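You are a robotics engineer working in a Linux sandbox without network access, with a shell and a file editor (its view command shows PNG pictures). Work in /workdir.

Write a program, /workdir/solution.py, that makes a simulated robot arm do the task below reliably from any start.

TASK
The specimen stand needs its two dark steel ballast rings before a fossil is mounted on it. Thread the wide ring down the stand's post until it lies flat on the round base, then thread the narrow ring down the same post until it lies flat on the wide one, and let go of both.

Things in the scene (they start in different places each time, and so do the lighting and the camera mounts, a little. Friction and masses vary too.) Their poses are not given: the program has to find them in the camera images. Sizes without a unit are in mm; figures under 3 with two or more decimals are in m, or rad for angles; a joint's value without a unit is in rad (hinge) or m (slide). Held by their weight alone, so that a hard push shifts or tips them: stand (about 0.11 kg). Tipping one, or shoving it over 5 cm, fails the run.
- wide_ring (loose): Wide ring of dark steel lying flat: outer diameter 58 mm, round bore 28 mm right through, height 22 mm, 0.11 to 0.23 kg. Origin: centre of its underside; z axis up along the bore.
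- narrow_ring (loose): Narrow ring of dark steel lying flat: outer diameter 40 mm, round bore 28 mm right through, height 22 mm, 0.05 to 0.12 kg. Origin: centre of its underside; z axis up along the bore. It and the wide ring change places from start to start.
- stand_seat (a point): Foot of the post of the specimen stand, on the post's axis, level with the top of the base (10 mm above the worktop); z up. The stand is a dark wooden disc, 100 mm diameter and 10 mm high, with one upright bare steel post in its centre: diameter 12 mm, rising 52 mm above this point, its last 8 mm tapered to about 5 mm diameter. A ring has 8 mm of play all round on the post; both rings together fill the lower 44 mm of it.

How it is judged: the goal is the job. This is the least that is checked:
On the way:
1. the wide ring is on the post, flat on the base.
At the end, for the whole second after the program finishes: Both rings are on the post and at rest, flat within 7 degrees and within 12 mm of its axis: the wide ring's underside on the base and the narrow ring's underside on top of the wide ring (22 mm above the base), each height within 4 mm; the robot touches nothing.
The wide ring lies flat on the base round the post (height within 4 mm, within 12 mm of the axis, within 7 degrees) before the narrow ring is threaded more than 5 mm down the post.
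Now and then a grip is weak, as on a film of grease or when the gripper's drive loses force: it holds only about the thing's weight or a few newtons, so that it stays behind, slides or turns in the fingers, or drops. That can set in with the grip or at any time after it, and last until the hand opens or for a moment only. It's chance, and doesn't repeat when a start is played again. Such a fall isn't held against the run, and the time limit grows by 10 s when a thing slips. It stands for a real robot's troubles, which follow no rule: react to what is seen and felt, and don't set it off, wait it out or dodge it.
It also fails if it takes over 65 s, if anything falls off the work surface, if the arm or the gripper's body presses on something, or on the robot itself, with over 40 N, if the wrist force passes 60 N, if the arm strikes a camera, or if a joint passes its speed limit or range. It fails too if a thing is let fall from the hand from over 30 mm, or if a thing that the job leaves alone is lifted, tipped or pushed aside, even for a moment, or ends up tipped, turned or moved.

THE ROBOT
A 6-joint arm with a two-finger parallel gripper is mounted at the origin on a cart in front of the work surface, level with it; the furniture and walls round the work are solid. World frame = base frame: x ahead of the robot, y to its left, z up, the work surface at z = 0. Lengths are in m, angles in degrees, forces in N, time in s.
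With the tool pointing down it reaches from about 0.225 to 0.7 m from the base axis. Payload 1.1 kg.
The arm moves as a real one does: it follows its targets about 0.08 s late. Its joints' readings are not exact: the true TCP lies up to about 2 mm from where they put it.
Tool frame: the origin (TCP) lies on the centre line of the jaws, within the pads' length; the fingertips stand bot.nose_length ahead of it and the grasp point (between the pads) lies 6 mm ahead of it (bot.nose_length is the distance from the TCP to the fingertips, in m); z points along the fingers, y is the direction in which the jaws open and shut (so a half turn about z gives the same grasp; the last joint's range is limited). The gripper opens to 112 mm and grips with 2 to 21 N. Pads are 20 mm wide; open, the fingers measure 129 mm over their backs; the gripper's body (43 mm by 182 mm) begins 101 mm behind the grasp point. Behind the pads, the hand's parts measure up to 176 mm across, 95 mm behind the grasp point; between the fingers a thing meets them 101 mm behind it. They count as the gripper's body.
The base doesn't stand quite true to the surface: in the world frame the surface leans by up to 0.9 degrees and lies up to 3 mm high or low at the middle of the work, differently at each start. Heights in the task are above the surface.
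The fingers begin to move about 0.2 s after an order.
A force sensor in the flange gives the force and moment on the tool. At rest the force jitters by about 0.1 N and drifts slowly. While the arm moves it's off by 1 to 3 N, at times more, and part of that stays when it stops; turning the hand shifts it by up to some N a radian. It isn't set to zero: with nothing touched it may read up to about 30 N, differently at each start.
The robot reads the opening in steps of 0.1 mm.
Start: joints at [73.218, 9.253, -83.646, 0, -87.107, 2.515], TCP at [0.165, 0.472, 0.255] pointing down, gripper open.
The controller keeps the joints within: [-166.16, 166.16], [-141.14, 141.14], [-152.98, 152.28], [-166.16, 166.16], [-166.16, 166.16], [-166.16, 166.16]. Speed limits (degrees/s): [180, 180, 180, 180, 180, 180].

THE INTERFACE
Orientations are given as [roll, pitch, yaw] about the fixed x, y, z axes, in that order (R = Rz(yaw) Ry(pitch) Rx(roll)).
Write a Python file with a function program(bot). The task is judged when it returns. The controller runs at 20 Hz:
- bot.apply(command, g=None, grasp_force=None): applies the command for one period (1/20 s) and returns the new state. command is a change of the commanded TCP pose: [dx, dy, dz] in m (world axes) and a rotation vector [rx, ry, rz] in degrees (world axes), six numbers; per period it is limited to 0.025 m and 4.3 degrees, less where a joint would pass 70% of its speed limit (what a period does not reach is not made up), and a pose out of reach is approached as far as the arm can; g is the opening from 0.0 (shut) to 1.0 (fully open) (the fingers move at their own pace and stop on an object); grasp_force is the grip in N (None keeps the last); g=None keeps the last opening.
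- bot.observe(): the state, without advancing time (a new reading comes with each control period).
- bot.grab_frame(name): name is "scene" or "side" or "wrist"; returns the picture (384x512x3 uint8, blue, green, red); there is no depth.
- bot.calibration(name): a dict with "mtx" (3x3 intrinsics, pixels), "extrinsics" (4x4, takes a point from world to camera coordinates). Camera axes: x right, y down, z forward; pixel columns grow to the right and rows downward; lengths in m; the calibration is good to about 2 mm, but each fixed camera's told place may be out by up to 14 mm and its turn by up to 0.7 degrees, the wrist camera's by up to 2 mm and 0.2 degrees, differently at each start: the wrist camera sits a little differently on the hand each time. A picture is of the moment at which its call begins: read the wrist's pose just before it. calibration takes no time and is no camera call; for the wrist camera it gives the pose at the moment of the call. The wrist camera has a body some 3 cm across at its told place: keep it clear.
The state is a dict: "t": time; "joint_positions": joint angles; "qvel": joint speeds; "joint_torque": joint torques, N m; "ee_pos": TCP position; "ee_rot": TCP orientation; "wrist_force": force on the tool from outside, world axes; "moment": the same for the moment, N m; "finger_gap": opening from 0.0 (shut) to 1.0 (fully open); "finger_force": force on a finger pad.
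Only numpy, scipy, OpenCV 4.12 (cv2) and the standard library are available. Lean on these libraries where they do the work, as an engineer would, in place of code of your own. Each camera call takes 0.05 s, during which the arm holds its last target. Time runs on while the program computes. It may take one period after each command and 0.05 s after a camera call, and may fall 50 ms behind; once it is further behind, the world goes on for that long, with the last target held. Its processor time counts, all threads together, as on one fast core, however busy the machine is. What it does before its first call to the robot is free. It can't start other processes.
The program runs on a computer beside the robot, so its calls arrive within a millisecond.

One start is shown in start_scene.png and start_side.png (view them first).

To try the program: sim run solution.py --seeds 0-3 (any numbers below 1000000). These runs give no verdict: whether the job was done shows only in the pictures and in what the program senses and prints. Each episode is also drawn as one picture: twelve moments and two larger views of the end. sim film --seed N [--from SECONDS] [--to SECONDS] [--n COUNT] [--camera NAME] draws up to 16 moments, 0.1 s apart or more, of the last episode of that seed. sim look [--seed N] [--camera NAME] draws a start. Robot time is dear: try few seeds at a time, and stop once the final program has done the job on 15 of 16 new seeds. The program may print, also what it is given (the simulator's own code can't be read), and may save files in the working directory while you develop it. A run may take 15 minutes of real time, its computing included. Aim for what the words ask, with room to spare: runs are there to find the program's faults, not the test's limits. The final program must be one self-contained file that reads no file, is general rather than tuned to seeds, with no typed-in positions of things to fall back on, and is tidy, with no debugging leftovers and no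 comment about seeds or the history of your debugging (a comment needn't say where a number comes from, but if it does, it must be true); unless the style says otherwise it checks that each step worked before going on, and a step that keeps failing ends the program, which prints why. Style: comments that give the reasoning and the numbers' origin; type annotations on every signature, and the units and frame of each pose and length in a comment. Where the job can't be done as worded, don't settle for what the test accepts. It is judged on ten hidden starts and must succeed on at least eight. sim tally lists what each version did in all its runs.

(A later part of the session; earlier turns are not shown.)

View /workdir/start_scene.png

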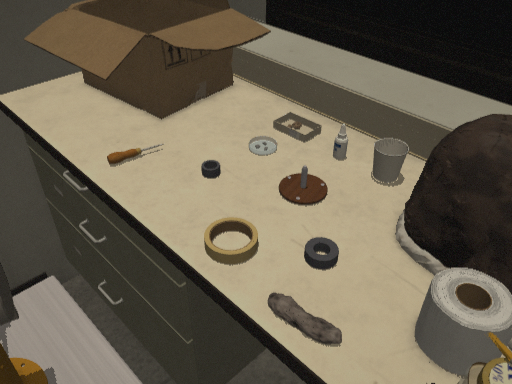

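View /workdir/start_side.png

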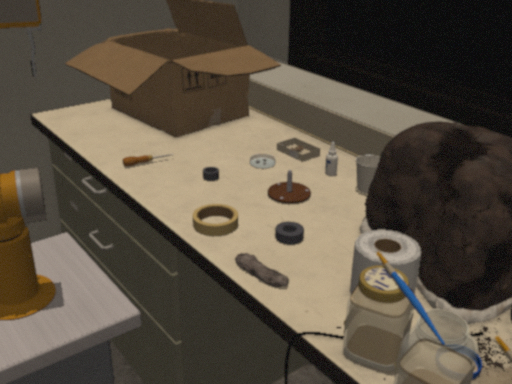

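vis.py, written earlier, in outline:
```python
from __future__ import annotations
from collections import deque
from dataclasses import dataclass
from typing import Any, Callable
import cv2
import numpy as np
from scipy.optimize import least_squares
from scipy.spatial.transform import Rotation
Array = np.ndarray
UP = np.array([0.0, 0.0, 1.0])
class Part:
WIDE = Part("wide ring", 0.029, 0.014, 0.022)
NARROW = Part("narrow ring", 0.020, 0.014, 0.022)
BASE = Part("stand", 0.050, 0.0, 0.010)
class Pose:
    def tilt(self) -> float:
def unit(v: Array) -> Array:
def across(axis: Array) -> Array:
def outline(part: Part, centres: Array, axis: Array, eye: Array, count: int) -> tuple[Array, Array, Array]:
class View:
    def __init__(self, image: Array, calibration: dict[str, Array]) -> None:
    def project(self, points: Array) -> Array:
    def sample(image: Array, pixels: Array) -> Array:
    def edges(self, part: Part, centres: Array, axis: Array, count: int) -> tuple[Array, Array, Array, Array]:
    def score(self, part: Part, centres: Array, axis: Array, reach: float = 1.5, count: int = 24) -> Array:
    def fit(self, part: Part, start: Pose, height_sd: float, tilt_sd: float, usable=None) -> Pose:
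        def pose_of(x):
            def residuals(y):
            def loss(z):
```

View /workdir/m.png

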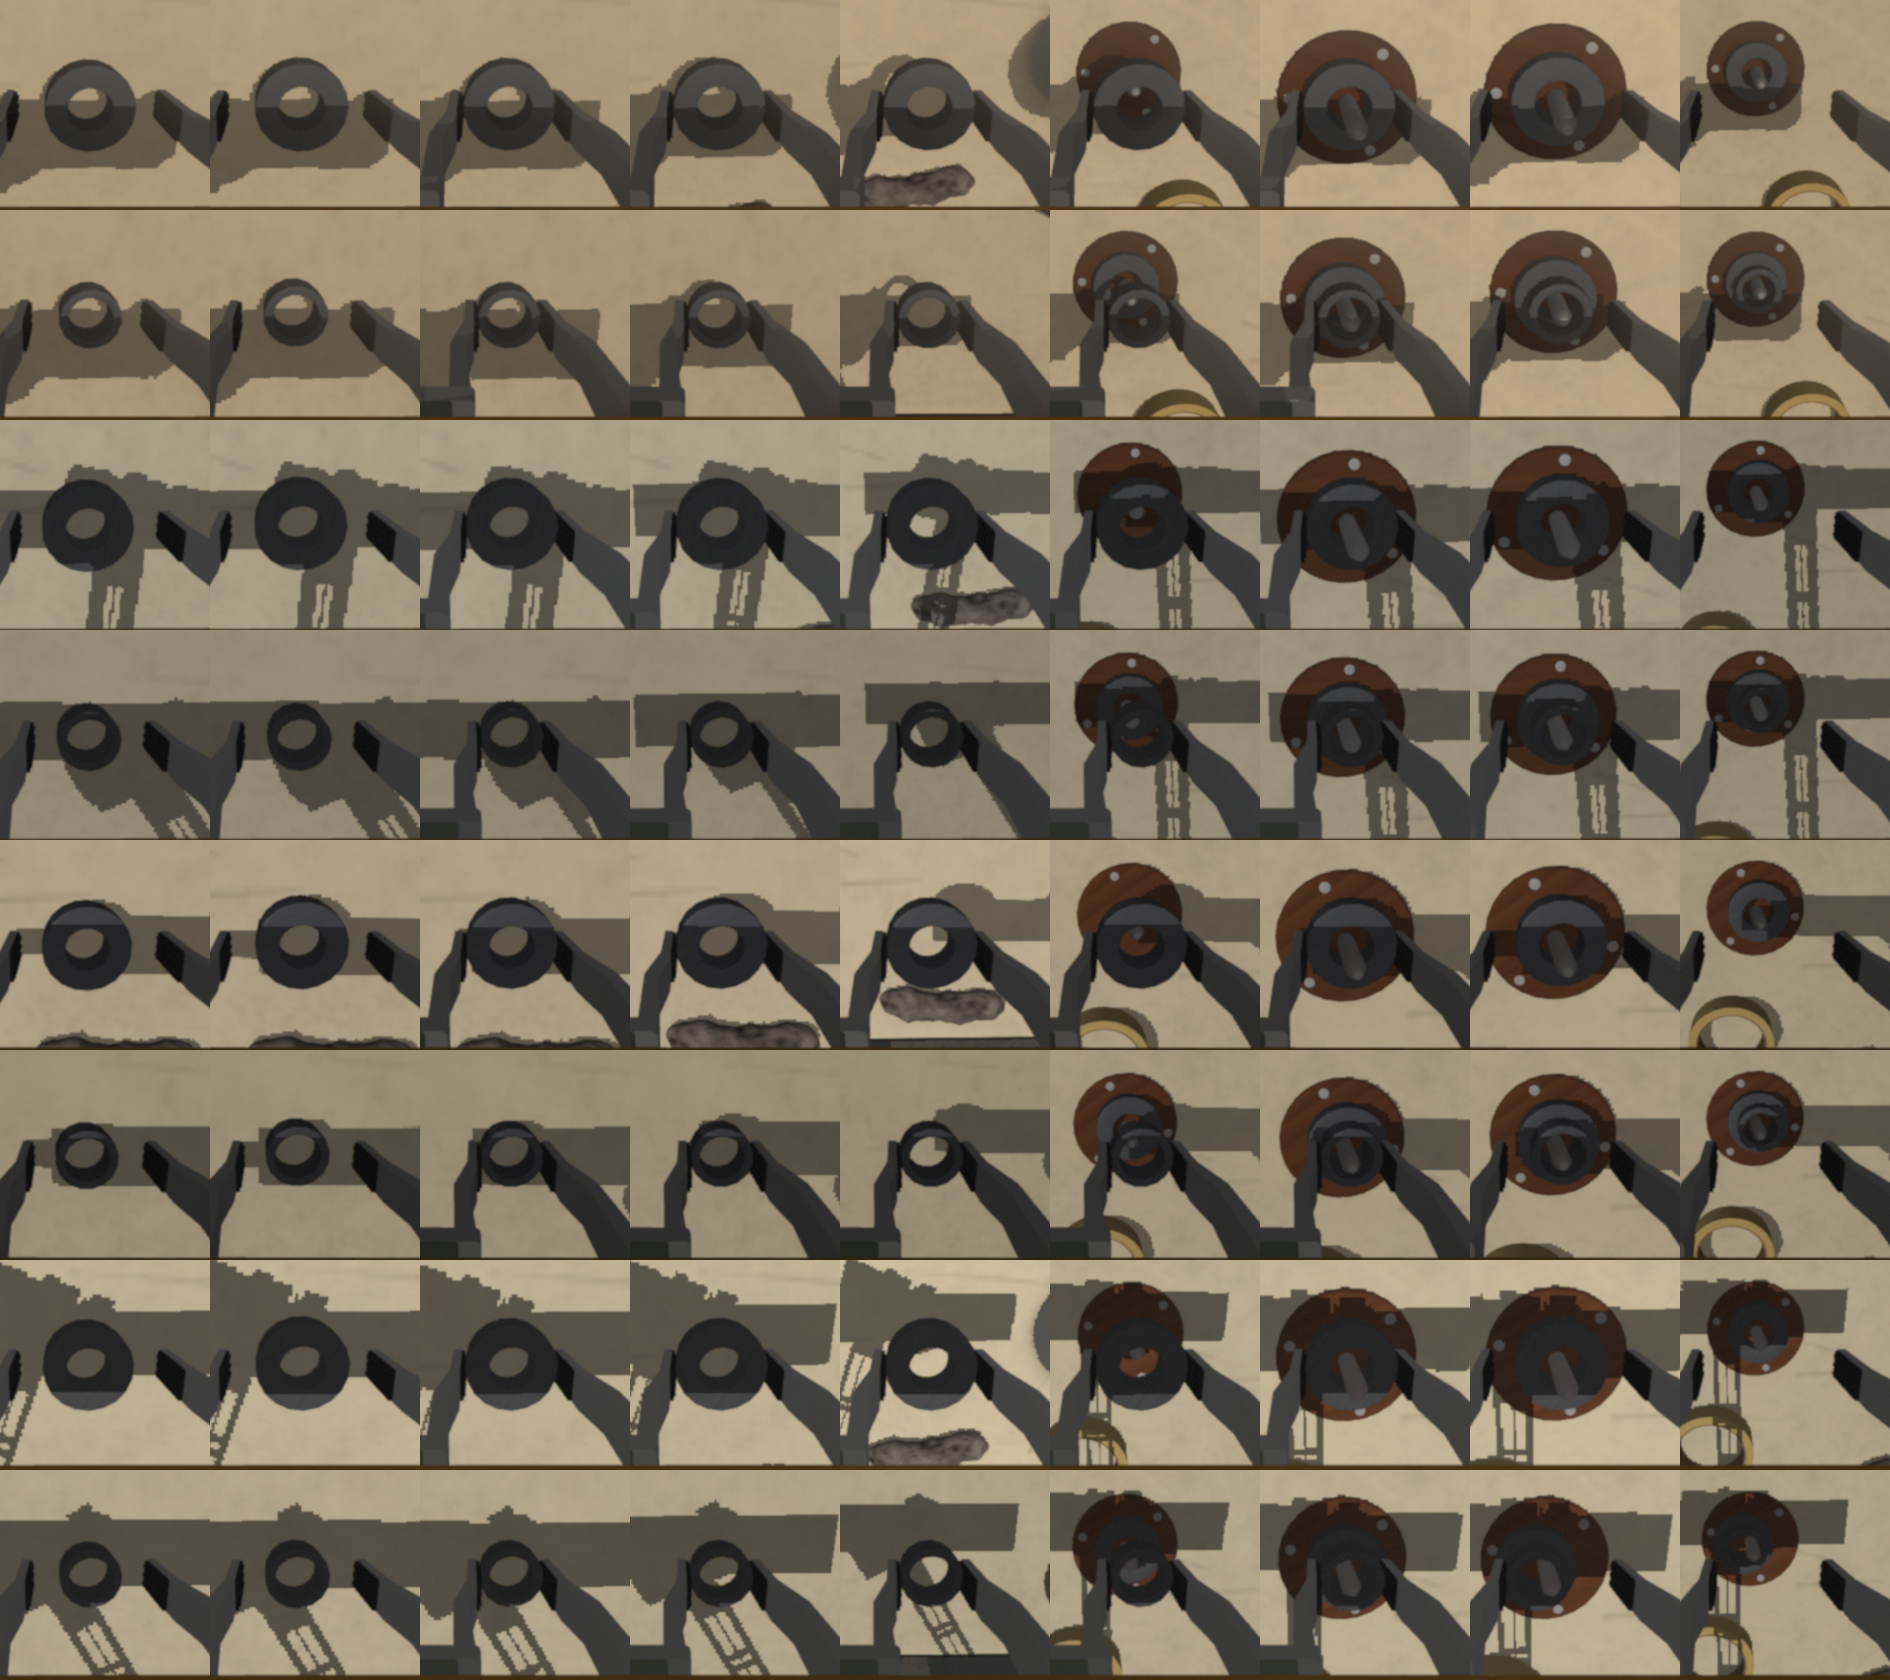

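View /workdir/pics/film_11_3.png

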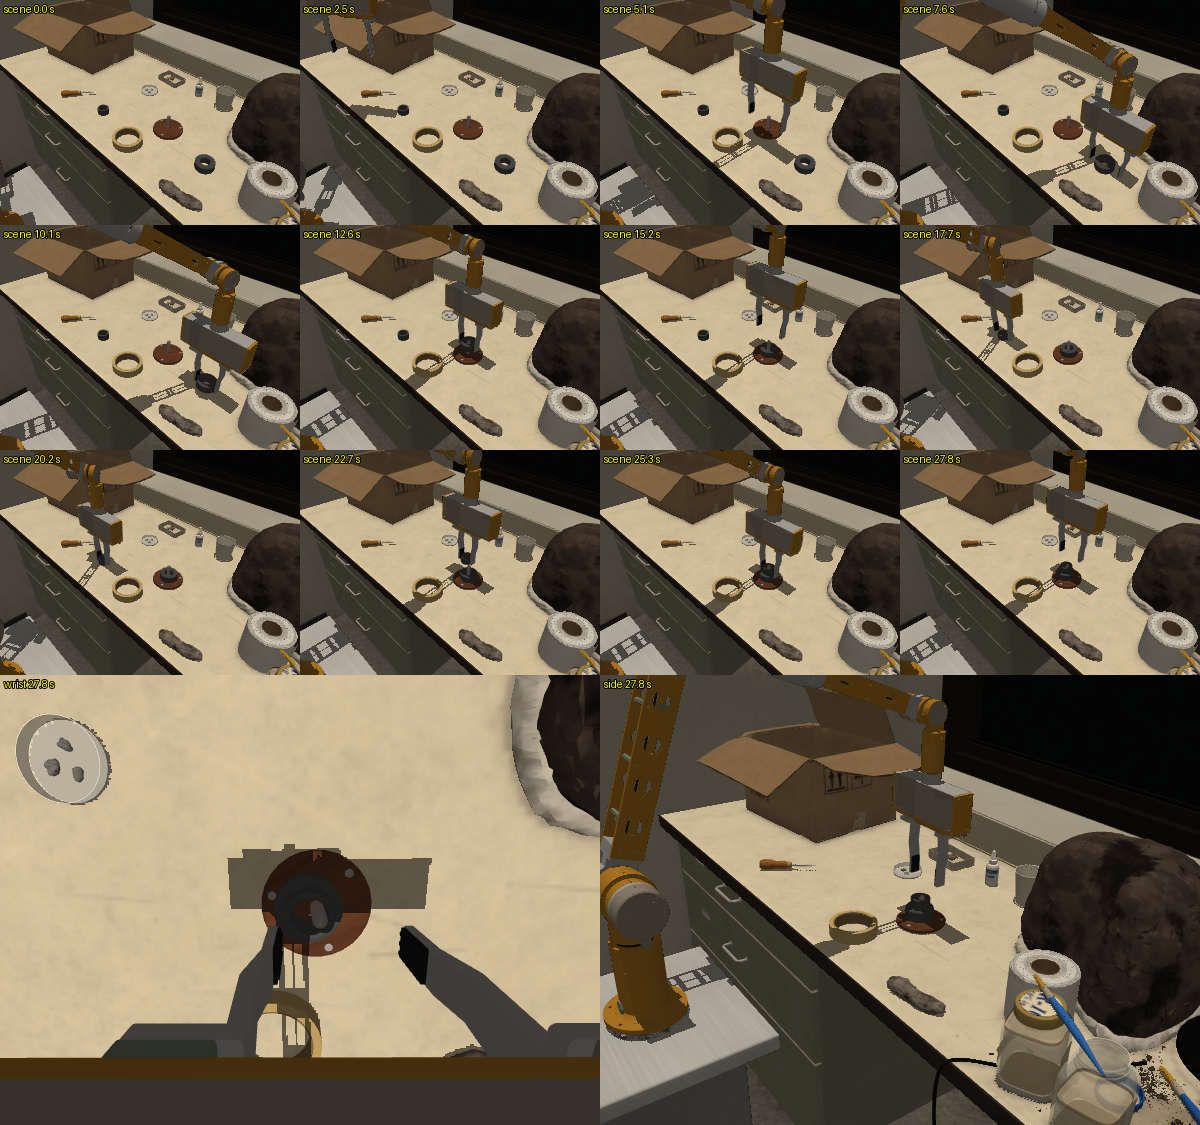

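```bash
cd /workdir; cat > a6.py <<'E'
from vis import *
import pickle,glob
np.set_printoptions(precision=2,suppress=True,linewidth=200)
T={'6897':(18.2,21.2,33.2),'6628':(17.1,17.1,29.5),'2864':(14.3,18.1,30.6),'5394':(13,13.7,28.2)}
for f in sorted(glob.glob('d/r_*'))[:4]:
    D,S=pickle.load(open(f,'rb'));W=[d for d in D if d[0]=='wrist']; t=T[f[-8:-4]]
    for part,idx,z in ((BASE,[0,10],t[2]-17-4-5),(WIDE,[1,2,3],t[0]-6),(NARROW,[11,12,13],t[1]-6)):
        for j in idx:
            w=View(W[j][1],W[j][2]); c=np.r_[W[j][3]['ee_pos'][:2]+([.066,.02] if j==0 else 0),z/1000]
            G=grid(c,.021,.003); p=w.fit(part,Pose(G[w.score(part,G,UP,2.5).argmax()],UP),.0001,.2)
            tone=w.wood if part is BASE else w.steel
            P,px,n,seen=(a[0] for a in w.edges(part,p.centre[None],UP,60)); P,px,n=P[seen],px[seen],n[seen]
            o=np.arange(-4,4.01,.1); pr=w.sample(tone,px[:,None]+o[:,None]*n[:,None]); k=(pr[:,20:]-pr[:,:-20]).argmax(1)
            tt=px+o[10:-10][k,None]*n; A=P-p.centre; bore=np.hypot(*A[:,:2].T)<.0145
            r=least_squares(lambda x:((w.project(P+[x[0],x[1],0])-tt)*n).sum(1)-np.where(bore,x[3],x[2]),[0,0,0,0],loss='soft_l1',f_scale=.3,x_scale='jac')
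            d=(p.centre-w.eye)@w.turn[2]
            print(f[-8:-4],part.name,round(d,3),'px',r.x[2:],'mm',r.x[2:]*d/267*1000,np.median(abs(r.fun)).round(2))
E
python3 a6.py
```

```text
6628 stand 0.261 px [1.33 0.  ] mm [1.3 0. ] 0.14
6628 stand 0.273 px [1.18 0.  ] mm [1.21 0.  ] 0.12
6628 wide ring 0.264 px [ 0.95 -0.19] mm [ 0.94 -0.19] 0.33
6628 wide ring 0.176 px [1.41 0.92] mm [0.93 0.61] 0.31
6628 wide ring 0.172 px [1.53 1.03] mm [0.99 0.67] 0.28
6628 narrow ring 0.264 px [ 0.75 -0.77] mm [ 0.74 -0.76] 0.55
6628 narrow ring 0.176 px [1.44 0.62] mm [0.95 0.41] 0.3
6628 narrow ring 0.171 px [1.49 0.68] mm [0.96 0.43] 0.36
6897 stand 0.258 px [1.55 0.  ] mm [1.5 0. ] 0.1
6897 stand 0.269 px [1.48 0.  ] mm [1.49 0.  ] 0.17
6897 wide ring 0.262 px [1.13 0.45] mm [1.11 0.45] 0.21
6897 wide ring 0.174 px [1.58 0.79] mm [1.03 0.51] 0.22
6897 wide ring 0.173 px [1.6  0.75] mm [1.03 0.49] 0.22
6897 narrow ring 0.261 px [1.15 0.33] mm [1.12 0.32] 0.16
6897 narrow ring 0.172 px [1.43 0.56] mm [0.92 0.36] 0.34
6897 narrow ring 0.172 px [1.36 0.58] mm [0.88 0.38] 0.32
2864 stand 0.256 px [1.52 0.  ] mm [1.46 0.  ] 0.17
2864 stand 0.272 px [1.48 0.  ] mm [1.51 0.  ] 0.17
2864 wide ring 0.263 px [1.18 0.25] mm [1.16 0.24] 0.24
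2864 wide ring 0.177 px [1.74 0.67] mm [1.16 0.44] 0.21
2864 wide ring 0.171 px [1.86 0.63] mm [1.19 0.4 ] 0.27
2864 narrow ring 0.261 px [1.19 0.2 ] mm [1.17 0.19] 0.2
2864 narrow ring 0.174 px [1.54 0.41] mm [1.   0.27] 0.32
2864 narrow ring 0.172 px [1.56 0.39] mm [1.   0.25] 0.3
5394 stand 0.259 px [1.45 0.  ] mm [1.41 0.  ] 0.1
5394 stand 0.274 px [1.32 0.  ] mm [1.35 0.  ] 0.2
5394 wide ring 0.265 px [1.05 0.27] mm [1.04 0.27] 0.2
5394 wide ring 0.177 px [1.55 0.63] mm [1.03 0.42] 0.27
5394 wide ring 0.171 px [1.63 0.64] mm [1.05 0.41] 0.21
5394 narrow ring 0.264 px [0.87 0.17] mm [0.86 0.17] 0.2
5394 narrow ring 0.178 px [1.37 0.33] mm [0.91 0.22] 0.26
5394 narrow ring 0.171 px [1.41 0.43] mm [0.91 0.27] 0.28
```

```bash
cd /workdir; cat > solution.py <<'E'
"""Thread the wide ring and then the narrow ring down the post of the specimen stand.

The scene camera says roughly where the three parts are. The wrist camera then locates each
one by fitting its known outline to the picture's edges (the hand's shadow and the changing
light defeat plain thresholds), and heights are settled by touch. A ring that slips in the
fingers is set down and gripped afresh; one that falls is looked for and picked up again.

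Units: m, degrees, N, s. Positions, directions and poses are in the world (base) frame
unless a comment says tool frame or pixels.
"""
from __future__ import annotations

from collections import deque
from dataclasses import dataclass
from itertools import product
from typing import Any, Callable, Sequence

import cv2
import numpy as np
from scipy.interpolate import BPoly
from scipy.optimize import least_squares
from scipy.spatial.distance import cdist
from scipy.spatial.transform import Rotation

Array = np.ndarray
UP = np.array([0.0, 0.0, 1.0])


@dataclass(frozen=True)
class Part:
    """A cylinder with the task's dimensions, in m."""
    name: str
    radius: float
    bore: float  # radius of the hole, 0 for none
    height: float
    inset: float  # how far inside `radius` the rim shows, measured in wrist pictures


WIDE = Part("wide ring", 0.029, 0.014, 0.022, 0.0010)
NARROW = Part("narrow ring", 0.020, 0.014, 0.022, 0.0010)
BASE = Part("stand", 0.050, 0.0, 0.010, 0.0014)
POST = Part("post", 0.006, 0.0, 0.052, 0.0)
BORE_INSET = 0.0004  # m, as Part.inset but for the edge of the bore

PERIOD = 0.05  # s, the controller's 20 Hz
FULL_OPENING = 0.112  # m
GRIP_FORCE = 21.0  # N, the gripper's most: solid steel takes no harm from it
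JAW_MARGIN = 0.015  # m between each open pad and the ring
TIP_LIFT = 0.004  # m, fingertips above a held ring's underside, so the ring lands first
LOOK_HEIGHT = 0.11  # m, TCP; the fingertips pass some 30 mm over the post
GATE = 0.09  # m from the post: the wide ring can still be set down here, clear of the base
POST_CLEARANCE = 0.015  # m between the post's tip and a ring carried over it
TOUCH_FORCE = 4.0  # N, above the 1 to 3 N by which the moving sensor errs
BUMP_FORCE = 15.0  # N, stops a free move well short of the 40 N limit
SLIP = 0.004  # m that a held ring may seem to move before it counts as slipping
GOOD_MATCH = 0.6  # share of an outline that must be found in the picture
TRIES = 5  # per ring; more would not fit in the time limit


class Setback(Exception):
    """A step did not work, but another try may."""


class Failure(Exception):
    """The job cannot go on."""


# ---------------------------------------------------------------- geometry

@dataclass
class Pose:
    """Where a part is."""
    centre: Array  # m, on the axis at half height
    axis: Array  # unit vector
    match: float = 0.0  # share of the outer outline that was found in the picture

    @property
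    def tilt(self) -> float:
        """Degrees by which the axis is off the z axis."""
        return float(np.degrees(np.arccos(min(1.0, abs(self.axis[2])))))


def unit(vectors: Array) -> Array:
    return vectors / np.maximum(np.linalg.norm(vectors, axis=-1, keepdims=True), 1e-12)


def apart(a: Array, b: Array) -> Array:
    """Horizontal distance between points, m."""
    return np.linalg.norm(a[..., :2] - b[..., :2], axis=-1)


def at_height(point: Array, z: float) -> Array:
    """The point straight above or below `point` at height z, m."""
    return np.array([point[0], point[1], z])


def across(axis: Array) -> Array:
    """Two unit vectors square to `axis` and to each other."""
    first = unit(np.cross(axis, np.eye(3)[np.argmin(np.abs(axis))]))
    return np.array([first, np.cross(axis, first)])


def circle(axis: Array, count: int) -> Array:
    """Unit vectors spread evenly round `axis`."""
    angles = (np.arange(count) + 0.5) * 2 * np.pi / count
    return np.c_[np.cos(angles), np.sin(angles)] @ across(axis)


def rims(part: Part, centre: Array) -> Array:
    """Points (m) on both outer rims of an upright part."""
    return np.vstack([centre + part.radius * circle(UP, 24) + end * UP * part.height / 2 for end in (-1, 1)])


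def patch(middle: Array, radius: float, pitch: float) -> Array:
    """A level, round grid of points about `middle`, all in m."""
    x, y = np.meshgrid(*[np.arange(-radius, radius + pitch / 2, pitch)] * 2)
    return middle + np.c_[x.ravel(), y.ravel(), np.zeros(x.size)][np.hypot(x, y).ravel() <= radius]


def workspace(pitch: float) -> Array:
    """Grid points (m) at z = 0, ahead of the robot and within its 0.225 to 0.7 m reach."""
    points = patch(np.zeros(3), 0.72, pitch)  # 20 mm more for the fixed camera's error
    return points[points[:, 0] > 0.225]


def half_height(part: Part, axis: Array) -> float:
    """How far (m) the lowest point of a part lies below its centre."""
    upright = min(1.0, abs(axis[2]))
    return float(upright * part.height / 2 + np.sqrt(1 - upright ** 2) * part.radius)


def hand(yaw: float = 0.0, lean: float = 0.0) -> Rotation:
    """Tool pointing down. At yaw 0 the jaws open along y and the camera faces away from the
    robot; a positive lean (degrees) swings the hand about the jaws' axis, camera uppermost."""
    return Rotation.from_euler("xyz", [180.0, -lean, yaw], degrees=True)


def outline(part: Part, centres: Array, axis: Array, eye: Array, count: int) -> tuple[Array, Array, Array]:
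    """The silhouette that a part shows to a camera at `eye`, for each of several centres (m).

    Returns points (m), normals pointing out of the material and whether each point shows,
    indexed [centre, point]. The last `count` points are those of the bore.
    """
    radial = circle(axis, count)
    to_eye = eye - centres
    along = (to_eye @ axis)[:, None]
    sideways = to_eye - along * axis
    distance = np.linalg.norm(sideways, axis=1, keepdims=True)
    points, normals, shown = [], [], []

    # The two straight edges of the wall, which matter when it is seen from the side.
    radius = part.radius - part.inset / 2
    cos = radius / np.maximum(distance, radius)
    steps = np.linspace(-0.35, 0.35, count // 10)[:, None] * axis * part.height
    long_enough = part.height * distance / np.linalg.norm(to_eye, axis=1, keepdims=True) > 0.010
    for side in (-1, 1):
        normal = cos * unit(sideways) + side * np.sqrt(1 - cos ** 2) * np.cross(axis, unit(sideways))
        points.append(radius * normal[:, None] + steps)
        normals.append(np.repeat(normal[:, None], len(steps), axis=1))
        shown.append(np.repeat(long_enough, len(steps), axis=1))

    # Where a wall faces the camera its far rim bounds the silhouette; elsewhere its near rim.
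    near = np.where(along >= 0, 1.0, -1.0)
    for radius, outward in ((part.radius - part.inset, 1), (part.bore + BORE_INSET, -1)):
        end = np.where(outward * (to_eye @ radial.T - radius) > 0, -near, near)[..., None]
        rim = radius * radial + end * axis * part.height / 2
        ray = rim - to_eye[:, None]
        normal = np.cross(np.cross(axis, radial), ray)
        points.append(rim)
        normals.append(normal * np.sign(np.sum(normal * (outward * radial + end * axis), -1, keepdims=True)))
        # The bore's edge shows only where the line of sight also clears its other opening.
        other = rim - ray * end * part.height / ((ray @ axis)[..., None] + 1e-9)
        shown.append((outward > 0) | (np.linalg.norm(other @ across(axis).T, axis=-1) < radius - 0.001))
    return centres[:, None] + np.hstack(points), np.hstack(normals), np.hstack(shown)


# ---------------------------------------------------------------- seeing

class View:
    """One calibrated picture."""

    def __init__(self, image: Array, calibration: dict[str, Array]) -> None:
        extrinsics = np.asarray(calibration["extrinsics"])
        self.mtx = np.asarray(calibration["mtx"])
        self.turn = extrinsics[:3, :3]  # world to camera
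        self.eye = -self.turn.T @ extrinsics[:3, 3]  # m
        self.image = cv2.GaussianBlur(image.astype(np.float32), (0, 0), 0.6)
        blue, green, red = cv2.split(self.image)
        # Mixes in which a part is darker than whatever it may lie on: grey steel against both
        # the cream worktop and the brown base, brown wood against the worktop. 10 tames noise.
        self.steel = np.maximum(2 * red - blue, 0) + 10
        self.wood = np.maximum(2 * green - red, 0) + 10
        self.usable = np.ones(image.shape[:2], np.uint8)

    def project(self, points: Array) -> Array:
        """Pixels of world points (m)."""
        seen = (points - self.eye) @ (self.mtx @ self.turn).T
        return seen[..., :2] / np.maximum(seen[..., 2:], 1e-3)

    @staticmethod
    def sample(image: Array, pixels: Array) -> Array:
        """Values at a 2-D array of pixels; 1 outside the picture (0 for a mask)."""
        border = 0 if image.dtype == np.uint8 else 1
        return cv2.remap(image, pixels.astype(np.float32), None, cv2.INTER_LINEAR, borderValue=(border,) * 3)

    def ignore(self, points: Array) -> None:
        """Take no edges from where a known dark body with these corners (m) appears."""
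        hull = cv2.convexHull(np.rint(self.project(points)).astype(np.int32))
        cv2.fillConvexPoly(self.usable, hull, 0)
        cv2.polylines(self.usable, [hull], True, 0, 3)

    def edges(self, part: Part, centres: Array, axis: Array, count: int) -> tuple[Array, Array, Array, Array]:
        """`outline` in this picture: points (m), pixels, pixel normals and which are usable."""
        points, normals, shown = outline(part, centres, axis, self.eye, count)
        pixels = self.project(points)
        return points, pixels, unit(normals @ self.turn[:2].T), shown & (self.sample(self.usable, pixels) > 0)

    def score(self, part: Part, centres: Array, axis: Array) -> Array:
        """For each centre (m), from -1 to 1: how well the picture darkens inwards across the
        outline. Ratios, clipped, let an edge in shadow count as much as one in the light."""
        tone = self.wood if part is BASE else self.steel
        _, pixels, normals, usable = self.edges(part, centres, axis, 20)
        step = np.log(self.sample(tone, pixels + 2.5 * normals) / self.sample(tone, pixels - 2.5 * normals))
        return np.sum(np.clip(step / 0.5, -1, 1) * usable, axis=1) / np.maximum(usable.sum(axis=1), 12)

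    def snap(self, part: Part, pixels: Array, normals: Array, reach: float) -> tuple[Array, Array]:
        """The best dark-to-light edge within `reach` pixels along each normal, and whether there is one."""
        offsets = np.arange(-reach - 1, reach + 1.01, 0.25)
        profile = self.sample(self.wood if part is BASE else self.steel,
                              pixels[:, None] + offsets[:, None] * normals[:, None])
        outer, inner, offsets = profile[:, 8:], profile[:, :-8], offsets[5:-5]  # 2 pixels apart
        rise = outer - inner
        steepest = (rise[:, 1:-1] >= rise[:, :-2]) & (rise[:, 1:-1] >= rise[:, 2:])
        merit = steepest * np.log(outer / inner)[:, 1:-1] * np.exp(-0.5 * (offsets / reach) ** 2)
        return pixels + offsets[merit.argmax(axis=1), None] * normals, merit.max(axis=1) > 0.12

    def coloured_like(self, part: Part, pose: Pose) -> bool:
        """Whether the body is reddish (wood) or grey (steel), unlike other round things."""
        radius = 0.75 * part.radius if part is BASE else (part.radius + part.bore) / 2
        pixels = self.project(pose.centre + radius * circle(pose.axis, 24))
        blue, green, red = self.sample(self.image, pixels[None])[0].T
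        return bool(np.mean(red > 1.25 * green if part is BASE else red < 1.4 * blue) > 0.5)

    def fit(self, part: Part, start: Pose, height_sd: float, tilt_sd: float) -> Pose:
        """Refine a pose that is right to a few pixels. `height_sd` (m) and `tilt_sd` (degrees)
        say how far the start's height and axis may be out."""
        count = 60
        spread = np.array([0.02, 0.02, height_sd, np.radians(tilt_sd), np.radians(tilt_sd)])
        plane = across(start.axis)

        def pose_of(x: Array) -> Pose:
            return Pose(start.centre + x[:3] * spread[:3], unit(start.axis + (x[3:] * spread[3:]) @ plane))

        def misses(x: Array) -> Array:
            """Pixels by which the outline misses the edges, along its normals."""
            new = pose_of(x)
            arms = points - pose.centre
            moved = new.centre + arms + np.cross(np.cross(pose.axis, new.axis), arms)
            return np.sum((self.project(moved) - targets) * normals, axis=1)

        def residuals(x: Array) -> Array:
            # Cauchy weighting of the edges only: a shadow's edge must not pull, the prior must.
            miss = misses(x)[found] / 0.6
            return np.r_[np.sign(miss) * np.sqrt(np.log1p(miss ** 2)), x]

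        x = np.zeros(5)
        for reach in (4.0, 2.5, 2.0):
            pose = pose_of(x)
            points, pixels, normals, usable = (a[0] for a in self.edges(part, pose.centre[None], pose.axis, count))
            targets, found = self.snap(part, pixels, normals, reach)
            found &= usable
            if found.sum() < 12:
                return pose
            x = least_squares(residuals, x, x_scale="jac", ftol=1e-3, max_nfev=12).x
        result = pose_of(x)
        if self.coloured_like(part, result):
            hits = found & (np.abs(misses(x)) < 0.8)
            result.match = float(hits[:-count].sum() / max(usable[:-count].sum(), 0.4 * count))
        return result

    def search(self, part: Part, spots: Array, axes: Sequence[Array] = (UP,),
               height_sd: float = 0.004, tilt_sd: float = 0.5) -> Pose:
        """The best-fitting pose of a part resting on any of `spots` (m) with any of `axes`."""
        starts = []
        for axis in axes:
            centres = spots + UP * half_height(part, axis)
            scores = self.score(part, centres, axis)
            for _ in range(3):
                best = scores.argmax()
                starts.append((scores[best], Pose(centres[best], axis)))
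                scores[apart(centres, centres[best]) < part.radius / 2] = -1
        starts.sort(key=lambda start: -start[0])
        fits = [(self.fit(part, pose, height_sd, tilt_sd), score) for score, pose in starts[:len(axes) + 2]
                if score > 0.7 * starts[0][0]]
        if not fits:
            return starts[0][1]
        return max(fits, key=lambda fit: (fit[0].match > 0) * (fit[0].match + fit[1]))[0]

    def search_fallen(self, ring: Part, spots: Array) -> Pose:
        """As `search`, for a ring that may also be leaning on something or lying on its side."""
        flat = self.search(ring, spots, height_sd=0.008)
        if flat.match > 0.8:
            return flat
        axes = [*circle(UP, 16)[:8], *unit(UP + 0.6 * circle(UP, 6))]
        other = self.search(ring, spots, axes, height_sd=0.008, tilt_sd=15.0)
        return other if other.match > flat.match + 0.1 else flat

    def clutter(self) -> Array:
        """Points (m) of the workspace where something other than bare worktop shows."""
        points = workspace(0.006)
        colours = np.log1p(self.sample(self.image, self.project(points)[None])[0])
        bare = np.median(colours[colours[:, 1] > np.percentile(colours[:, 1], 70)], axis=0)
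        return points[np.abs(colours - bare).max(axis=1) > 0.3]


# ---------------------------------------------------------------- moving

def never() -> bool:
    return False


class Arm:
    """Smooth, force-guarded moves of the TCP, and the gripper."""

    def __init__(self, bot: Any) -> None:
        self.bot = bot
        self.state = bot.observe()
        self.nose = float(bot.nose_length)  # m from the TCP to the fingertips
        self.aims: deque[tuple[Array, Rotation]] = deque([(self.pos, self.rot)] * 3, maxlen=3)

    @property
    def pos(self) -> Array:
        """TCP as read, m."""
        return np.array(self.state["ee_pos"])

    @property
    def rot(self) -> Rotation:
        return Rotation.from_euler("xyz", self.state["ee_rot"], degrees=True)

    @property
    def aim(self) -> Array:
        """TCP as last ordered, m."""
        return self.aims[-1][0]

    @property
    def aim_rot(self) -> Rotation:
        return self.aims[-1][1]

    @property
    def gap(self) -> float:
        """Between the pads, m."""
        return float(self.state["finger_gap"]) * FULL_OPENING

    @property
    def force(self) -> Array:
        """On the tool, N, with the sensor's unknown offset."""
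        return np.array(self.state["wrist_force"])

    def step(self, pos: Array, rot: Rotation, trim: float = 0.12, opening: float | None = None) -> None:
        """One period towards a TCP pose (m). Orders are increments, so a share `trim` of the
        error against the aim of one lag (0.08 s) ago is added to keep the arm from drifting."""
        (older, older_rot), (newer, _) = self.aims[0], self.aims[1]
        shift = pos - self.aim + trim * (0.6 * older + 0.4 * newer - self.pos)
        turn = (rot * self.aim_rot.inv()).as_rotvec() + trim * (older_rot * self.rot.inv()).as_rotvec()
        g = None if opening is None else opening / FULL_OPENING
        self.state = self.bot.apply(np.r_[shift, np.degrees(turn)], g=g, grasp_force=GRIP_FORCE)
        self.aims.append((pos, rot))

    def wait(self, periods: int) -> None:
        for _ in range(periods):
            self.step(self.aim, self.aim_rot)

    def back_off(self, offset: Array) -> None:
        """After a contact the aim lies inside the obstacle: restart `offset` (m) from the true pose."""
        self.step(self.pos + offset, self.aim_rot, trim=0.0)
        self.aims.extend([self.aims[-1]] * 2)

    def move(self, goal: Array, rot: Rotation | None = None, speed: float = 0.35,
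             via: Sequence[Array] = (), alarm: Callable[[], bool] = never) -> bool:
        """Go to a TCP pose (m) along the Bezier curve with control points `via`, at up to
        `speed` m/s. If `alarm` goes off, brake along the path and return False."""
        start_rot, rest = self.aim_rot, self.force
        turn = ((start_rot if rot is None else rot) * start_rot.inv()).as_rotvec()
        path = BPoly(np.array([self.aim, *via, goal])[:, None], [0, 1])
        length = np.linalg.norm(np.diff(path(np.linspace(0, 1, 20)), axis=0), axis=1).sum()
        # The cubic easing peaks at 1.5 times the mean speed and at 6 L / T^2 of acceleration,
        # held to 1.2 m/s^2. 70 degrees/s stays under the controller's 4.3 degrees a period.
        duration = max(1.5 * length / speed, np.sqrt(6 * length / 1.2),
                       1.5 * np.degrees(np.linalg.norm(turn)) / 70, 2 * PERIOD)
        phase, rate, calm = 0.0, 1.0, True
        while phase < 1 and rate > 0:
            phase = min(1.0, phase + rate * PERIOD / duration)
            eased = phase * phase * (3 - 2 * phase)
            before = self.pos
            self.step(path(eased), Rotation.from_rotvec(eased * turn) * start_rot)
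            if np.linalg.norm(self.force - rest) > BUMP_FORCE:
                self.back_off(0.004 * unit(before - self.aim))
                raise Setback("the hand ran into something")
            calm = calm and not alarm()
            rate -= 0.0 if calm else 0.25
        return calm

    def lower(self, floor: float, speed: float, alarm: Callable[[], bool] = never) -> float | None:
        """Go straight down at `speed` m/s until something is touched, and return the TCP's height
        there (m), with the load taken off again. None if it got to `floor` (m) or `alarm` went off."""
        rest = self.force
        while self.aim[2] > floor and not alarm():
            self.step(self.aim - UP * speed * PERIOD, self.aim_rot)
            if self.force[2] - rest[2] > TOUCH_FORCE:
                touched = float(self.pos[2])
                self.back_off(0.002 * UP)
                return touched
        return None

    def order_opening(self, opening: float) -> None:
        """Start the fingers towards an opening (m)."""
        self.step(self.aim, self.aim_rot, opening=opening)

    def set_opening(self, opening: float) -> None:
        """Move the fingers to an opening (m), or until they stop on something."""
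        self.order_opening(opening)
        self.wait(4)  # they take 0.2 s to start
        for _ in range(30):
            before = self.gap
            self.wait(1)
            if abs(self.gap - before) < 0.0003:
                return

    def look(self, camera: str) -> View:
        """A picture, with the fingers masked out."""
        self.state = self.bot.observe()
        calibration = self.bot.calibration(camera)
        view = View(self.bot.grab_frame(camera), calibration)
        # Tool frame, m: a finger's cross-section at its tip and 80 mm up, where it is stouter.
        sections = ((self.nose, 0.010, 0.009), (self.nose - 0.080, 0.014, 0.030))
        for side in (-1, 1):
            corners = [[x * half_width, side * (self.gap / 2 + y * thickness), z]
                       for (z, half_width, thickness), x, y in product(sections, (-1, 1), (0, 1))]
            view.ignore(self.pos + self.rot.apply(corners))
        return view


# ---------------------------------------------------------------- the job

class Job:
    """What is known of the scene, and the steps of the work."""

    def __init__(self, bot: Any) -> None:
        self.arm = Arm(bot)
        scene = self.arm.look("scene")
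        # The best guess, m, at the worktop point beneath each part.
        self.spots: dict[Part, Array] = {}
        for part in (BASE, WIDE, NARROW):
            pose = scene.search(part, workspace(0.006), height_sd=0.001)
            if pose.match < 0.3:  # coarse pixels; the wrist camera will confirm
                raise Failure(f"the scene camera does not show the {part.name}")
            self.spots[part] = at_height(pose.centre, 0.0)
        self.clutter = scene.clutter()
        for part, spot in self.spots.items():  # 35 mm more for each part's shadow and perspective
            self.clutter = self.clutter[apart(self.clutter, spot) > part.radius + 0.035]
        self.homes: dict[Part, Array] = {}  # m, where each ring lay at first: a clear, flat place
        self.seated: dict[Part, Pose] = {}
        self.scene_error = np.zeros(3)  # m, wrist camera's estimate less the scene camera's

    # ---- looking

    def seat(self, ring: Part) -> Array:
        """Where the centre of a ring's underside belongs, m."""
        return self.spots[BASE] + UP * (BASE.height + (WIDE.height if ring is NARROW else 0.0))

    def look_down_on(self, spot: Array) -> View:
        """A wrist picture from nearly straight above a spot (m), where an error in a part's
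        height hardly moves its estimate sideways."""
        self.arm.order_opening(FULL_OPENING)
        # The camera is 66 mm ahead of the TCP and 23 mm to its left. Taking off half of that
        # keeps the open fingers out of both cameras' lines of sight.
        self.arm.move(at_height(spot - [0.033, 0.012, 0.0], LOOK_HEIGHT), hand())
        self.arm.wait(3)
        return self.arm.look("wrist")

    def ignore_stand(self, view: View, spot: Array) -> None:
        """Mask the post and any seated ring, for a stand that appears at `spot` (m)."""
        view.ignore(rims(POST, spot + UP * (BASE.height + POST.height / 2)))
        for ring, pose in self.seated.items():
            view.ignore(rims(ring, pose.centre - self.spots[BASE] + spot))

    def locate_stand(self) -> View:
        """Measure where the stand is now; returns the picture used."""
        for _ in range(3):
            guess = self.spots[BASE]
            view = self.look_down_on(guess)
            pose = view.search(BASE, patch(guess, 0.06, 0.004))
            if pose.match >= GOOD_MATCH:
                self.spots[BASE] = pose.centre - UP * BASE.height / 2
                if apart(pose.centre, guess) < 0.035:
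                    return view
        raise Failure("the wrist camera does not show the stand")

    def locate_ring(self, ring: Part) -> Pose:
        """Find a loose ring near where it was last known, or else wherever the scene camera sees it."""
        for _ in range(4):
            guess = self.spots[ring]
            view = self.look_down_on(guess)
            self.ignore_stand(view, self.spots[BASE])
            pose = view.search_fallen(ring, patch(guess, 0.08, 0.004))
            if pose.match >= GOOD_MATCH:
                self.spots[ring] = at_height(pose.centre, guess[2])
                if apart(pose.centre, guess) < 0.035:
                    return pose
                continue
            scene = self.arm.look("scene")
            self.ignore_stand(scene, self.spots[BASE] - self.scene_error)
            pose = scene.search_fallen(ring, workspace(0.008))
            if pose.match >= GOOD_MATCH:
                self.spots[ring] = at_height(pose.centre + self.scene_error, guess[2])
        raise Failure(f"the {ring.name} cannot be found")

    def is_seated(self, ring: Part) -> bool:
        """Look at the stand again and say whether the ring lies in its place on the post."""
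        view = self.locate_stand()
        stand = self.spots[BASE]
        if ring is NARROW:
            # From above it is steel on steel; the scene camera sees it against the worktop.
            # Finding the base in that picture too cancels the camera's own error.
            view = self.arm.look("scene")
            base = view.search(BASE, patch(stand - self.scene_error, 0.02, 0.003), height_sd=0.001)
            stand = base.centre - UP * BASE.height / 2
        self.ignore_stand(view, stand)
        seat = self.seat(ring) - self.spots[BASE] + stand
        pose = view.search(ring, patch(seat, 0.012, 0.002), height_sd=0.004 if ring is WIDE else 0.001)
        height_error = pose.centre[2] - ring.height / 2 - seat[2]
        # On the post a ring is at most 8 mm off centre; beside it, at least 26 mm.
        if pose.match < GOOD_MATCH or apart(pose.centre, seat) > 0.012 or abs(height_error) > 0.006:
            return False
        self.seated[ring] = pose
        return True

    def in_hand(self, ring: Part, expected: Pose) -> Pose:
        """Where the held ring is; `expected` and the result are in the tool frame (m)."""
        view = self.arm.look("wrist")
        pos, rot = self.arm.pos, self.arm.rot
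        # It can slide out towards the fingertips, and sideways along the pads.
        slides = np.array(list(product(np.arange(-0.008, 0.009, 0.002), [0.0], np.arange(0.0, 0.019, 0.002))))
        centres, axis = pos + rot.apply(expected.centre + slides), rot.apply(expected.axis)
        scores = view.score(ring, centres, axis) - 5.0 * np.linalg.norm(slides, axis=1)  # ties go to no slide
        pose = view.fit(ring, Pose(centres[scores.argmax()], axis), height_sd=0.01, tilt_sd=5.0)
        return Pose(rot.inv().apply(pose.centre - pos), rot.inv().apply(pose.axis), pose.match)

    # ---- holding

    def dropped(self, ring: Part) -> bool:
        """The fingers have shut further than the ring allows (the gap reads true to about 1 mm)."""
        return self.arm.gap < 2 * ring.radius - 0.003

    def grip_failing(self, ring: Part) -> bool:
        return self.dropped(ring) or self.arm.state["finger_force"] < 0.7 * GRIP_FORCE

    def check_hold(self, ring: Part, held: Pose) -> None:
        """Raise a setback unless the ring still sits as in `held` (tool frame)."""
        if self.dropped(ring):
            raise Setback("it fell from the fingers")
        if self.grip_failing(ring):
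            raise Setback(f"the grip sank to {self.arm.state['finger_force']:.0f} N")
        now = self.in_hand(ring, held)
        slide = np.linalg.norm(now.centre - held.centre)
        turn = np.degrees(np.arccos(min(1.0, abs(now.axis @ held.axis))))
        if now.match < 0.4 or slide > SLIP or turn > 12:
            raise Setback(f"it slid {slide * 1000:.0f} mm and turned {turn:.0f} degrees in the fingers")

    def jaw_yaw(self, ring: Part, pose: Pose) -> float:
        """The yaw (degrees) at which to grip a ring."""
        if pose.tilt > 10:  # only the level diameter offers two parallel walls
            return float((np.degrees(np.arctan2(pose.axis[1], pose.axis[0])) + 90) % 180 - 90)
        others = [part for part in self.spots if part is not ring and part not in self.seated]
        obstacles = np.vstack([self.clutter, *(rims(part, self.spots[part]) for part in others)])
        # Tool frame, m: the corners of the fingertips, 20 mm wide, from shut to open.
        reach = ring.radius + np.array([0.0, JAW_MARGIN + 0.009])
        tips = np.array(list(product((-0.010, 0.010), (*reach, *-reach), [0.0])))

        def room(yaw: float) -> float:
            corners = pose.centre + hand(yaw).apply(tips)
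            return float(min(cdist(corners[:, :2], obstacles[:, :2]).min(), 0.015,
                             apart(corners, self.spots[BASE]).min() - BASE.radius))

        return max(sorted(np.arange(-90.0, 91.0, 15.0), key=abs), key=room)  # ties go to the least turn

    def grip(self, ring: Part, pose: Pose, on_worktop: bool) -> Pose:
        """Take hold of a ring from above; returns its pose in the tool frame (m)."""
        arm = self.arm
        rot = hand(self.jaw_yaw(ring, pose))
        arm.order_opening(2 * (ring.radius + JAW_MARGIN))
        top = pose.centre[2] + half_height(ring, pose.axis)
        if apart(pose.centre, self.spots[BASE]) < GATE + 0.02:  # line up before passing the post
            top = self.spots[BASE][2] + BASE.height + POST.height
        hover = at_height(pose.centre, top + 0.012 + arm.nose)
        arm.move(hover, rot, via=[at_height(hover, arm.aim[2])])
        # Fingertips 4 mm below the ring's centre leave 7 mm for the camera's error in height.
        grip_height = pose.centre[2] - 0.004 + arm.nose
        arm.wait(2)
        touched = arm.lower(grip_height + 0.003, 0.05)
        if touched is None and on_worktop:
            touched = arm.lower(grip_height - 0.020, 0.02)
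            if touched is None:
                raise Setback("the worktop is not where it was seen")
            self.spots[ring] = at_height(pose.centre, touched - arm.nose)
            arm.move(at_height(hover, touched + TIP_LIFT))
        elif touched is not None and touched > grip_height + 0.006:
            raise Setback("a finger came down on something")
        arm.set_opening(0.0)
        if abs(arm.gap - 2 * ring.radius) > 0.003:
            raise Setback(f"the fingers shut to {arm.gap * 1000:.0f} mm")
        centre = arm.rot.inv().apply(pose.centre - arm.pos) * [1, 0, 1]  # the jaws centre it
        return Pose(centre, arm.rot.inv().apply(pose.axis))

    def release(self, ring: Part) -> None:
        """Open the fingers and draw them straight up."""
        self.arm.set_opening(2 * (ring.radius + JAW_MARGIN))
        self.arm.move(at_height(self.arm.aim, LOOK_HEIGHT))

    def abandon_grip(self, ring: Part) -> None:
        """After a setback: set the ring down if it is still held, and clear the hand."""
        arm = self.arm
        self.spots[ring] = at_height(arm.pos, self.spots[ring][2])
        if arm.gap < 2 * ring.radius + 0.003 and not self.dropped(ring):
            worktop = self.spots[ring][2] + arm.nose  # TCP height with the fingertips on it
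            if arm.aim[2] > worktop + 0.03:
                arm.move(at_height(arm.aim, worktop + 0.025), speed=0.15, alarm=lambda: self.dropped(ring))
            arm.lower(worktop - 0.01, 0.035, alarm=lambda: self.dropped(ring))
        self.release(ring)

    # ---- the steps

    def lay_flat(self, ring: Part, pose: Pose) -> None:
        """Take a ring that fell awkwardly back to where it lay at first, and lay it flat."""
        arm, home = self.arm, self.homes[ring]
        held = self.grip(ring, pose, on_worktop=False)
        # Let go at under 60 degrees, either ring falls on its face: atan(40 / 22) for the narrow
        # one. So a lean of at most 50 degrees will do, which keeps the hand's body off the clutter.
        tilts = {lean: Pose(home, hand(lean=lean).apply(held.axis)).tilt for lean in range(-20, 51, 10)}
        lean = min(tilts, key=lambda angle: max(tilts[angle], 30) + 0.1 * abs(angle))
        rot = hand(lean=lean)
        landing = home + UP * half_height(ring, rot.apply(held.axis)) - rot.apply(held.centre)
        lifted = at_height(arm.aim, LOOK_HEIGHT)
        for goal, goal_rot in ((lifted, None), (at_height(landing, LOOK_HEIGHT), rot), (landing + UP * 0.015, rot)):
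            if not arm.move(goal, goal_rot, speed=0.25, alarm=lambda: self.dropped(ring)):
                raise Setback("it fell from the fingers")
        arm.lower(landing[2] - 0.012, 0.025)
        self.release(ring)
        self.spots[ring] = home

    def carry_to_post(self, ring: Part, held: Pose) -> Pose:
        """Bring a ring gripped on the worktop over the post; `held` and the result are its pose
        in the tool frame (m)."""
        arm = self.arm
        held = self.in_hand(ring, held)
        if held.match < 0.4:
            raise Setback("it does not show between the fingers")
        underside = arm.pos[2] - self.spots[ring][2]  # m below the TCP
        # A short lift shows a grip that leaves the ring behind while there is nowhere to fall.
        arm.move(arm.aim + UP * 0.010)
        arm.wait(2)
        self.check_hold(ring, held)

        post = self.spots[BASE]
        over_post = at_height(post - hand().apply(held.centre),
                              post[2] + BASE.height + POST.height + POST_CLEARANCE + underside)
        away = at_height(arm.aim - over_post, 0.0)
        gate = over_post + unit(away) * min(GATE, float(np.linalg.norm(away)))
        # The curve keeps some 40 mm up, over low clutter but with little way to fall, and then climbs.
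        arm.move(gate, hand(), speed=0.22, via=[arm.aim + UP * 0.045, gate - UP * 0.040],
                 alarm=lambda: self.grip_failing(ring))
        arm.wait(1)
        self.check_hold(ring, held)
        # Past the gate the post is the nearest safe place, so only a fall stops the move.
        if not arm.move(over_post, speed=0.2, alarm=lambda: self.dropped(ring)):
            raise Setback("it fell from the fingers")
        return Pose(at_height(held.centre, underside - ring.height / 2), held.axis)

    def thread(self, ring: Part, held: Pose) -> None:
        """Lower a ring held over the post (`held`: tool frame, m) until it lands, and let go."""
        arm = self.arm
        landing = self.seat(ring)[2] + held.centre[2] + ring.height / 2  # TCP height, m
        arm.wait(3)
        touched = arm.lower(landing + 0.008, 0.045, alarm=lambda: self.dropped(ring))
        if touched is None:
            touched = arm.lower(landing - 0.012, 0.02, alarm=lambda: self.dropped(ring))
        # A ring that slid in the pads lands up to 18 mm early; the post's tip is at least 30 mm up.
        if touched is not None and touched > landing + 0.022:
            home = self.homes[ring]
            arm.move(arm.aim + UP * POST_CLEARANCE)
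            arm.move(at_height(home, arm.aim[2]), speed=0.22, alarm=lambda: self.dropped(ring))
            raise Setback("it caught on the tip of the post")
        self.spots[ring] = at_height(arm.pos, self.spots[BASE][2])
        self.release(ring)

    def mount(self, ring: Part) -> None:
        """Get one ring on to the post, trying again after each setback."""
        for _ in range(TRIES):
            pose = self.locate_ring(ring)
            self.homes.setdefault(ring, self.spots[ring])
            clear_of_base = apart(pose.centre, self.spots[BASE]) > BASE.radius + ring.radius - 0.003
            try:
                if pose.tilt < 10 and clear_of_base:
                    held = self.grip(ring, pose, on_worktop=True)
                    self.thread(ring, self.carry_to_post(ring, held))
                else:
                    print(f"{ring.name}: lies awkwardly (tilt {pose.tilt:.0f} degrees), laying it flat")
                    self.lay_flat(ring, pose)
            except Setback as setback:
                print(f"{ring.name}: {setback}")
                self.abandon_grip(ring)
            # Anything let go over the base may have landed on the post, or shifted the stand.
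            if apart(self.spots[ring], self.spots[BASE]) < BASE.radius + ring.radius and self.is_seated(ring):
                print(f"{ring.name}: seated")
                return
        raise Failure(f"the {ring.name} is not on the post after {TRIES} tries")

    def run(self) -> None:
        rough = self.spots[BASE]
        self.locate_stand()
        self.scene_error = self.spots[BASE] - rough
        self.clutter += self.scene_error
        for ring in (WIDE, NARROW):
            self.spots[ring] = self.spots[ring] + self.scene_error
        for ring in (WIDE, NARROW):
            self.mount(ring)


def program(bot: Any) -> None:
    try:
        Job(bot).run()
    except (Failure, Setback) as reason:
        print(f"Stopped: {reason}")
E
cat > a7.py <<'E'
from solution import *
import pickle,glob,time
np.set_printoptions(precision=1,suppress=True,linewidth=200)
class Bot:
    nose_length=.017
    def __init__(s,fr): s.fr=fr
    def observe(s): return s.fr[3]
    def calibration(s,n): return s.fr[2]
    def grab_frame(s,n): return s.fr[1]
if __name__=='__main__':
  for f in sorted(glob.glob('d/p1*')):
    D=pickle.load(open(f,'rb')); t=time.process_time(); J=Job(Bot(D[0])); print([s[:2]*1000 for s in J.spots.values()],len(J.clutter),round(time.process_time()-t,2))
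  ims=[]
  for f in sorted(glob.glob('d/r_*'))[:4]:
    D,S=pickle.load(open(f,'rb'));W=[d for d in D if d[0]=='wrist'];C=[d for d in D if d[0]=='scene']
    J=Job(Bot(D[0])); b=J.arm.bot
    for ring,o in ((WIDE,0),(NARROW,10)):
        held=Pose(np.array([0,0,.01]),-UP); out=[]
        for j in range(4,9):
            b.fr=W[o+j]; t=time.process_time(); p=J.in_hand(ring,held); out.append(f'{p.centre*1000} {p.tilt:.0f} {p.match:.2f} |')
            if j==4: held=p
            if j==6: v=J.arm.look('wrist'); im=W[o+j][1].copy(); im[v.usable==0,2]+=60; ims.append(im[130:340,170:470])
        print(ring.name,*out,round(time.process_time()-t,3))
    rough=J.spots[BASE]; b.fr=W[0]; p=J.arm.look('wrist').search(BASE,patch(rough,.06,.004)); J.spots[BASE]=p.centre-UP*.005; J.scene_error=J.spots[BASE]-rough
    print(' stand',J.spots[BASE]*1000,p.match)
    v=View(D[0][1],D[0][2]); im=D[0][1].copy()
    for q in v.project(J.clutter): cv2.circle(im,tuple(int(a) for a in q),0,(0,0,255))
  cv2.imwrite('m.png',np.vstack([np.hstack(ims[:4]),np.hstack(ims[4:]),np.hstack([im,np.zeros((384,1200-512,3),'u1')])]))
E
OMP_NUM_THREADS=1 python3 a7.py
```

View /workdir/m.png

```text
[array([583.6,  72. ]), array([ 491.9, -199.6]), array([474.9, 210.5])] 6140 1.56
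[array([539.8, -11.7]), array([ 497.6, -189. ]), array([440.8, 207.3])] 5838 0.81
[array([596.4,  -7.7]), array([ 490.6, -127.3]), array([532.7, 272.8])] 5957 0.6
[array([551.8,   2.8]), array([ 456.4, -141.3]), array([494.9, 253.7])] 5860 1.09
[array([603.1,  56.6]), array([445.3, 208. ]), array([ 448.5, -121.4])] 6113 0.68
[array([610.8,  27.8]), array([ 512.2, -150.9]), array([495.1, 215.7])] 5781 0.67
wide ring [ 2.6 -0.2 10.9] 1 0.89 | [ 2.7 -0.2 10.9] 1 0.98 | [ 2.5 -0.2 11.1] 1 0.96 | [ 3.3 -0.4 10.4] 3 0.98 | [ 2.8 -0.4 10. ] 0 0.87 | 0.022
narrow ring [ 1.6 -0.3 11.5] 1 0.95 | [ 1.6 -0.3 11.5] 1 0.98 | [ 1.7 -0.3 11.3] 0 1.00 | [ 2.  -0.4 11.1] 1 0.93 | [ 3.4 -1.   7.8] 6 0.93 | 0.023
 stand [578.6  74.8  -0.9] 1.0
wide ring [ 2.5  1.7 11.4] 1 0.92 | [ 2.5  1.8 11.4] 1 0.92 | [ 2.5  1.8 11.3] 1 0.86 | [ 2.7  1.6 11.1] 2 0.86 | [ 2.8  1.7 10.6] 1 0.88 | 0.016
narrow ring [ 2.1  1.7 11.7] 0 0.90 | [ 2.   1.7 12. ] 1 0.94 | [ 2.1  1.7 11.7] 1 0.94 | [ 1.9  1.6 12.3] 1 0.66 | [ 2.3  1.7 11.4] 2 0.48 | 0.017
 stand [588.6  -8.4   1.6] 1.0
wide ring [ 2.3  1.5 13.3] 1 0.92 | [ 2.5  1.5 13.1] 1 0.92 | [ 2.3  1.4 13.4] 1 0.90 | [ 2.5  1.4 12.9] 0 0.92 | [ 2.8  1.4 12. ] 1 0.84 | 0.015
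narrow ring [ 2.5  1.4 11.5] 0 0.98 | [ 2.4  1.4 12. ] 0 0.93 | [ 2.3  1.5 12.3] 1 1.00 | [ 2.8  1.4 11.2] 1 0.88 | [ 2.5  1.4 11.8] 2 0.86 | 0.016
 stand [557.9  -5.3  -1.4] 0.9833333333333333
wide ring [ 2.3  1.2 11. ] 1 0.94 | [ 2.3  1.2 11. ] 0 0.94 | [ 2.4  1.2 10.9] 0 0.96 | [ 2.5  1.2 10.7] 1 0.90 | [ 2.7  1.1 10. ] 1 0.94 | 0.015
narrow ring [ 2.9  1.2 11.3] 0 0.93 | [ 3.   1.1 10.9] 1 0.96 | [ 3.   1.2 10.9] 0 0.96 | [ 2.8  1.3 11.4] 0 0.67 | [3.  0.8 6. ] 2 0.42 | 0.04
 stand [545.3 -11.9  -2.7] 1.0
```

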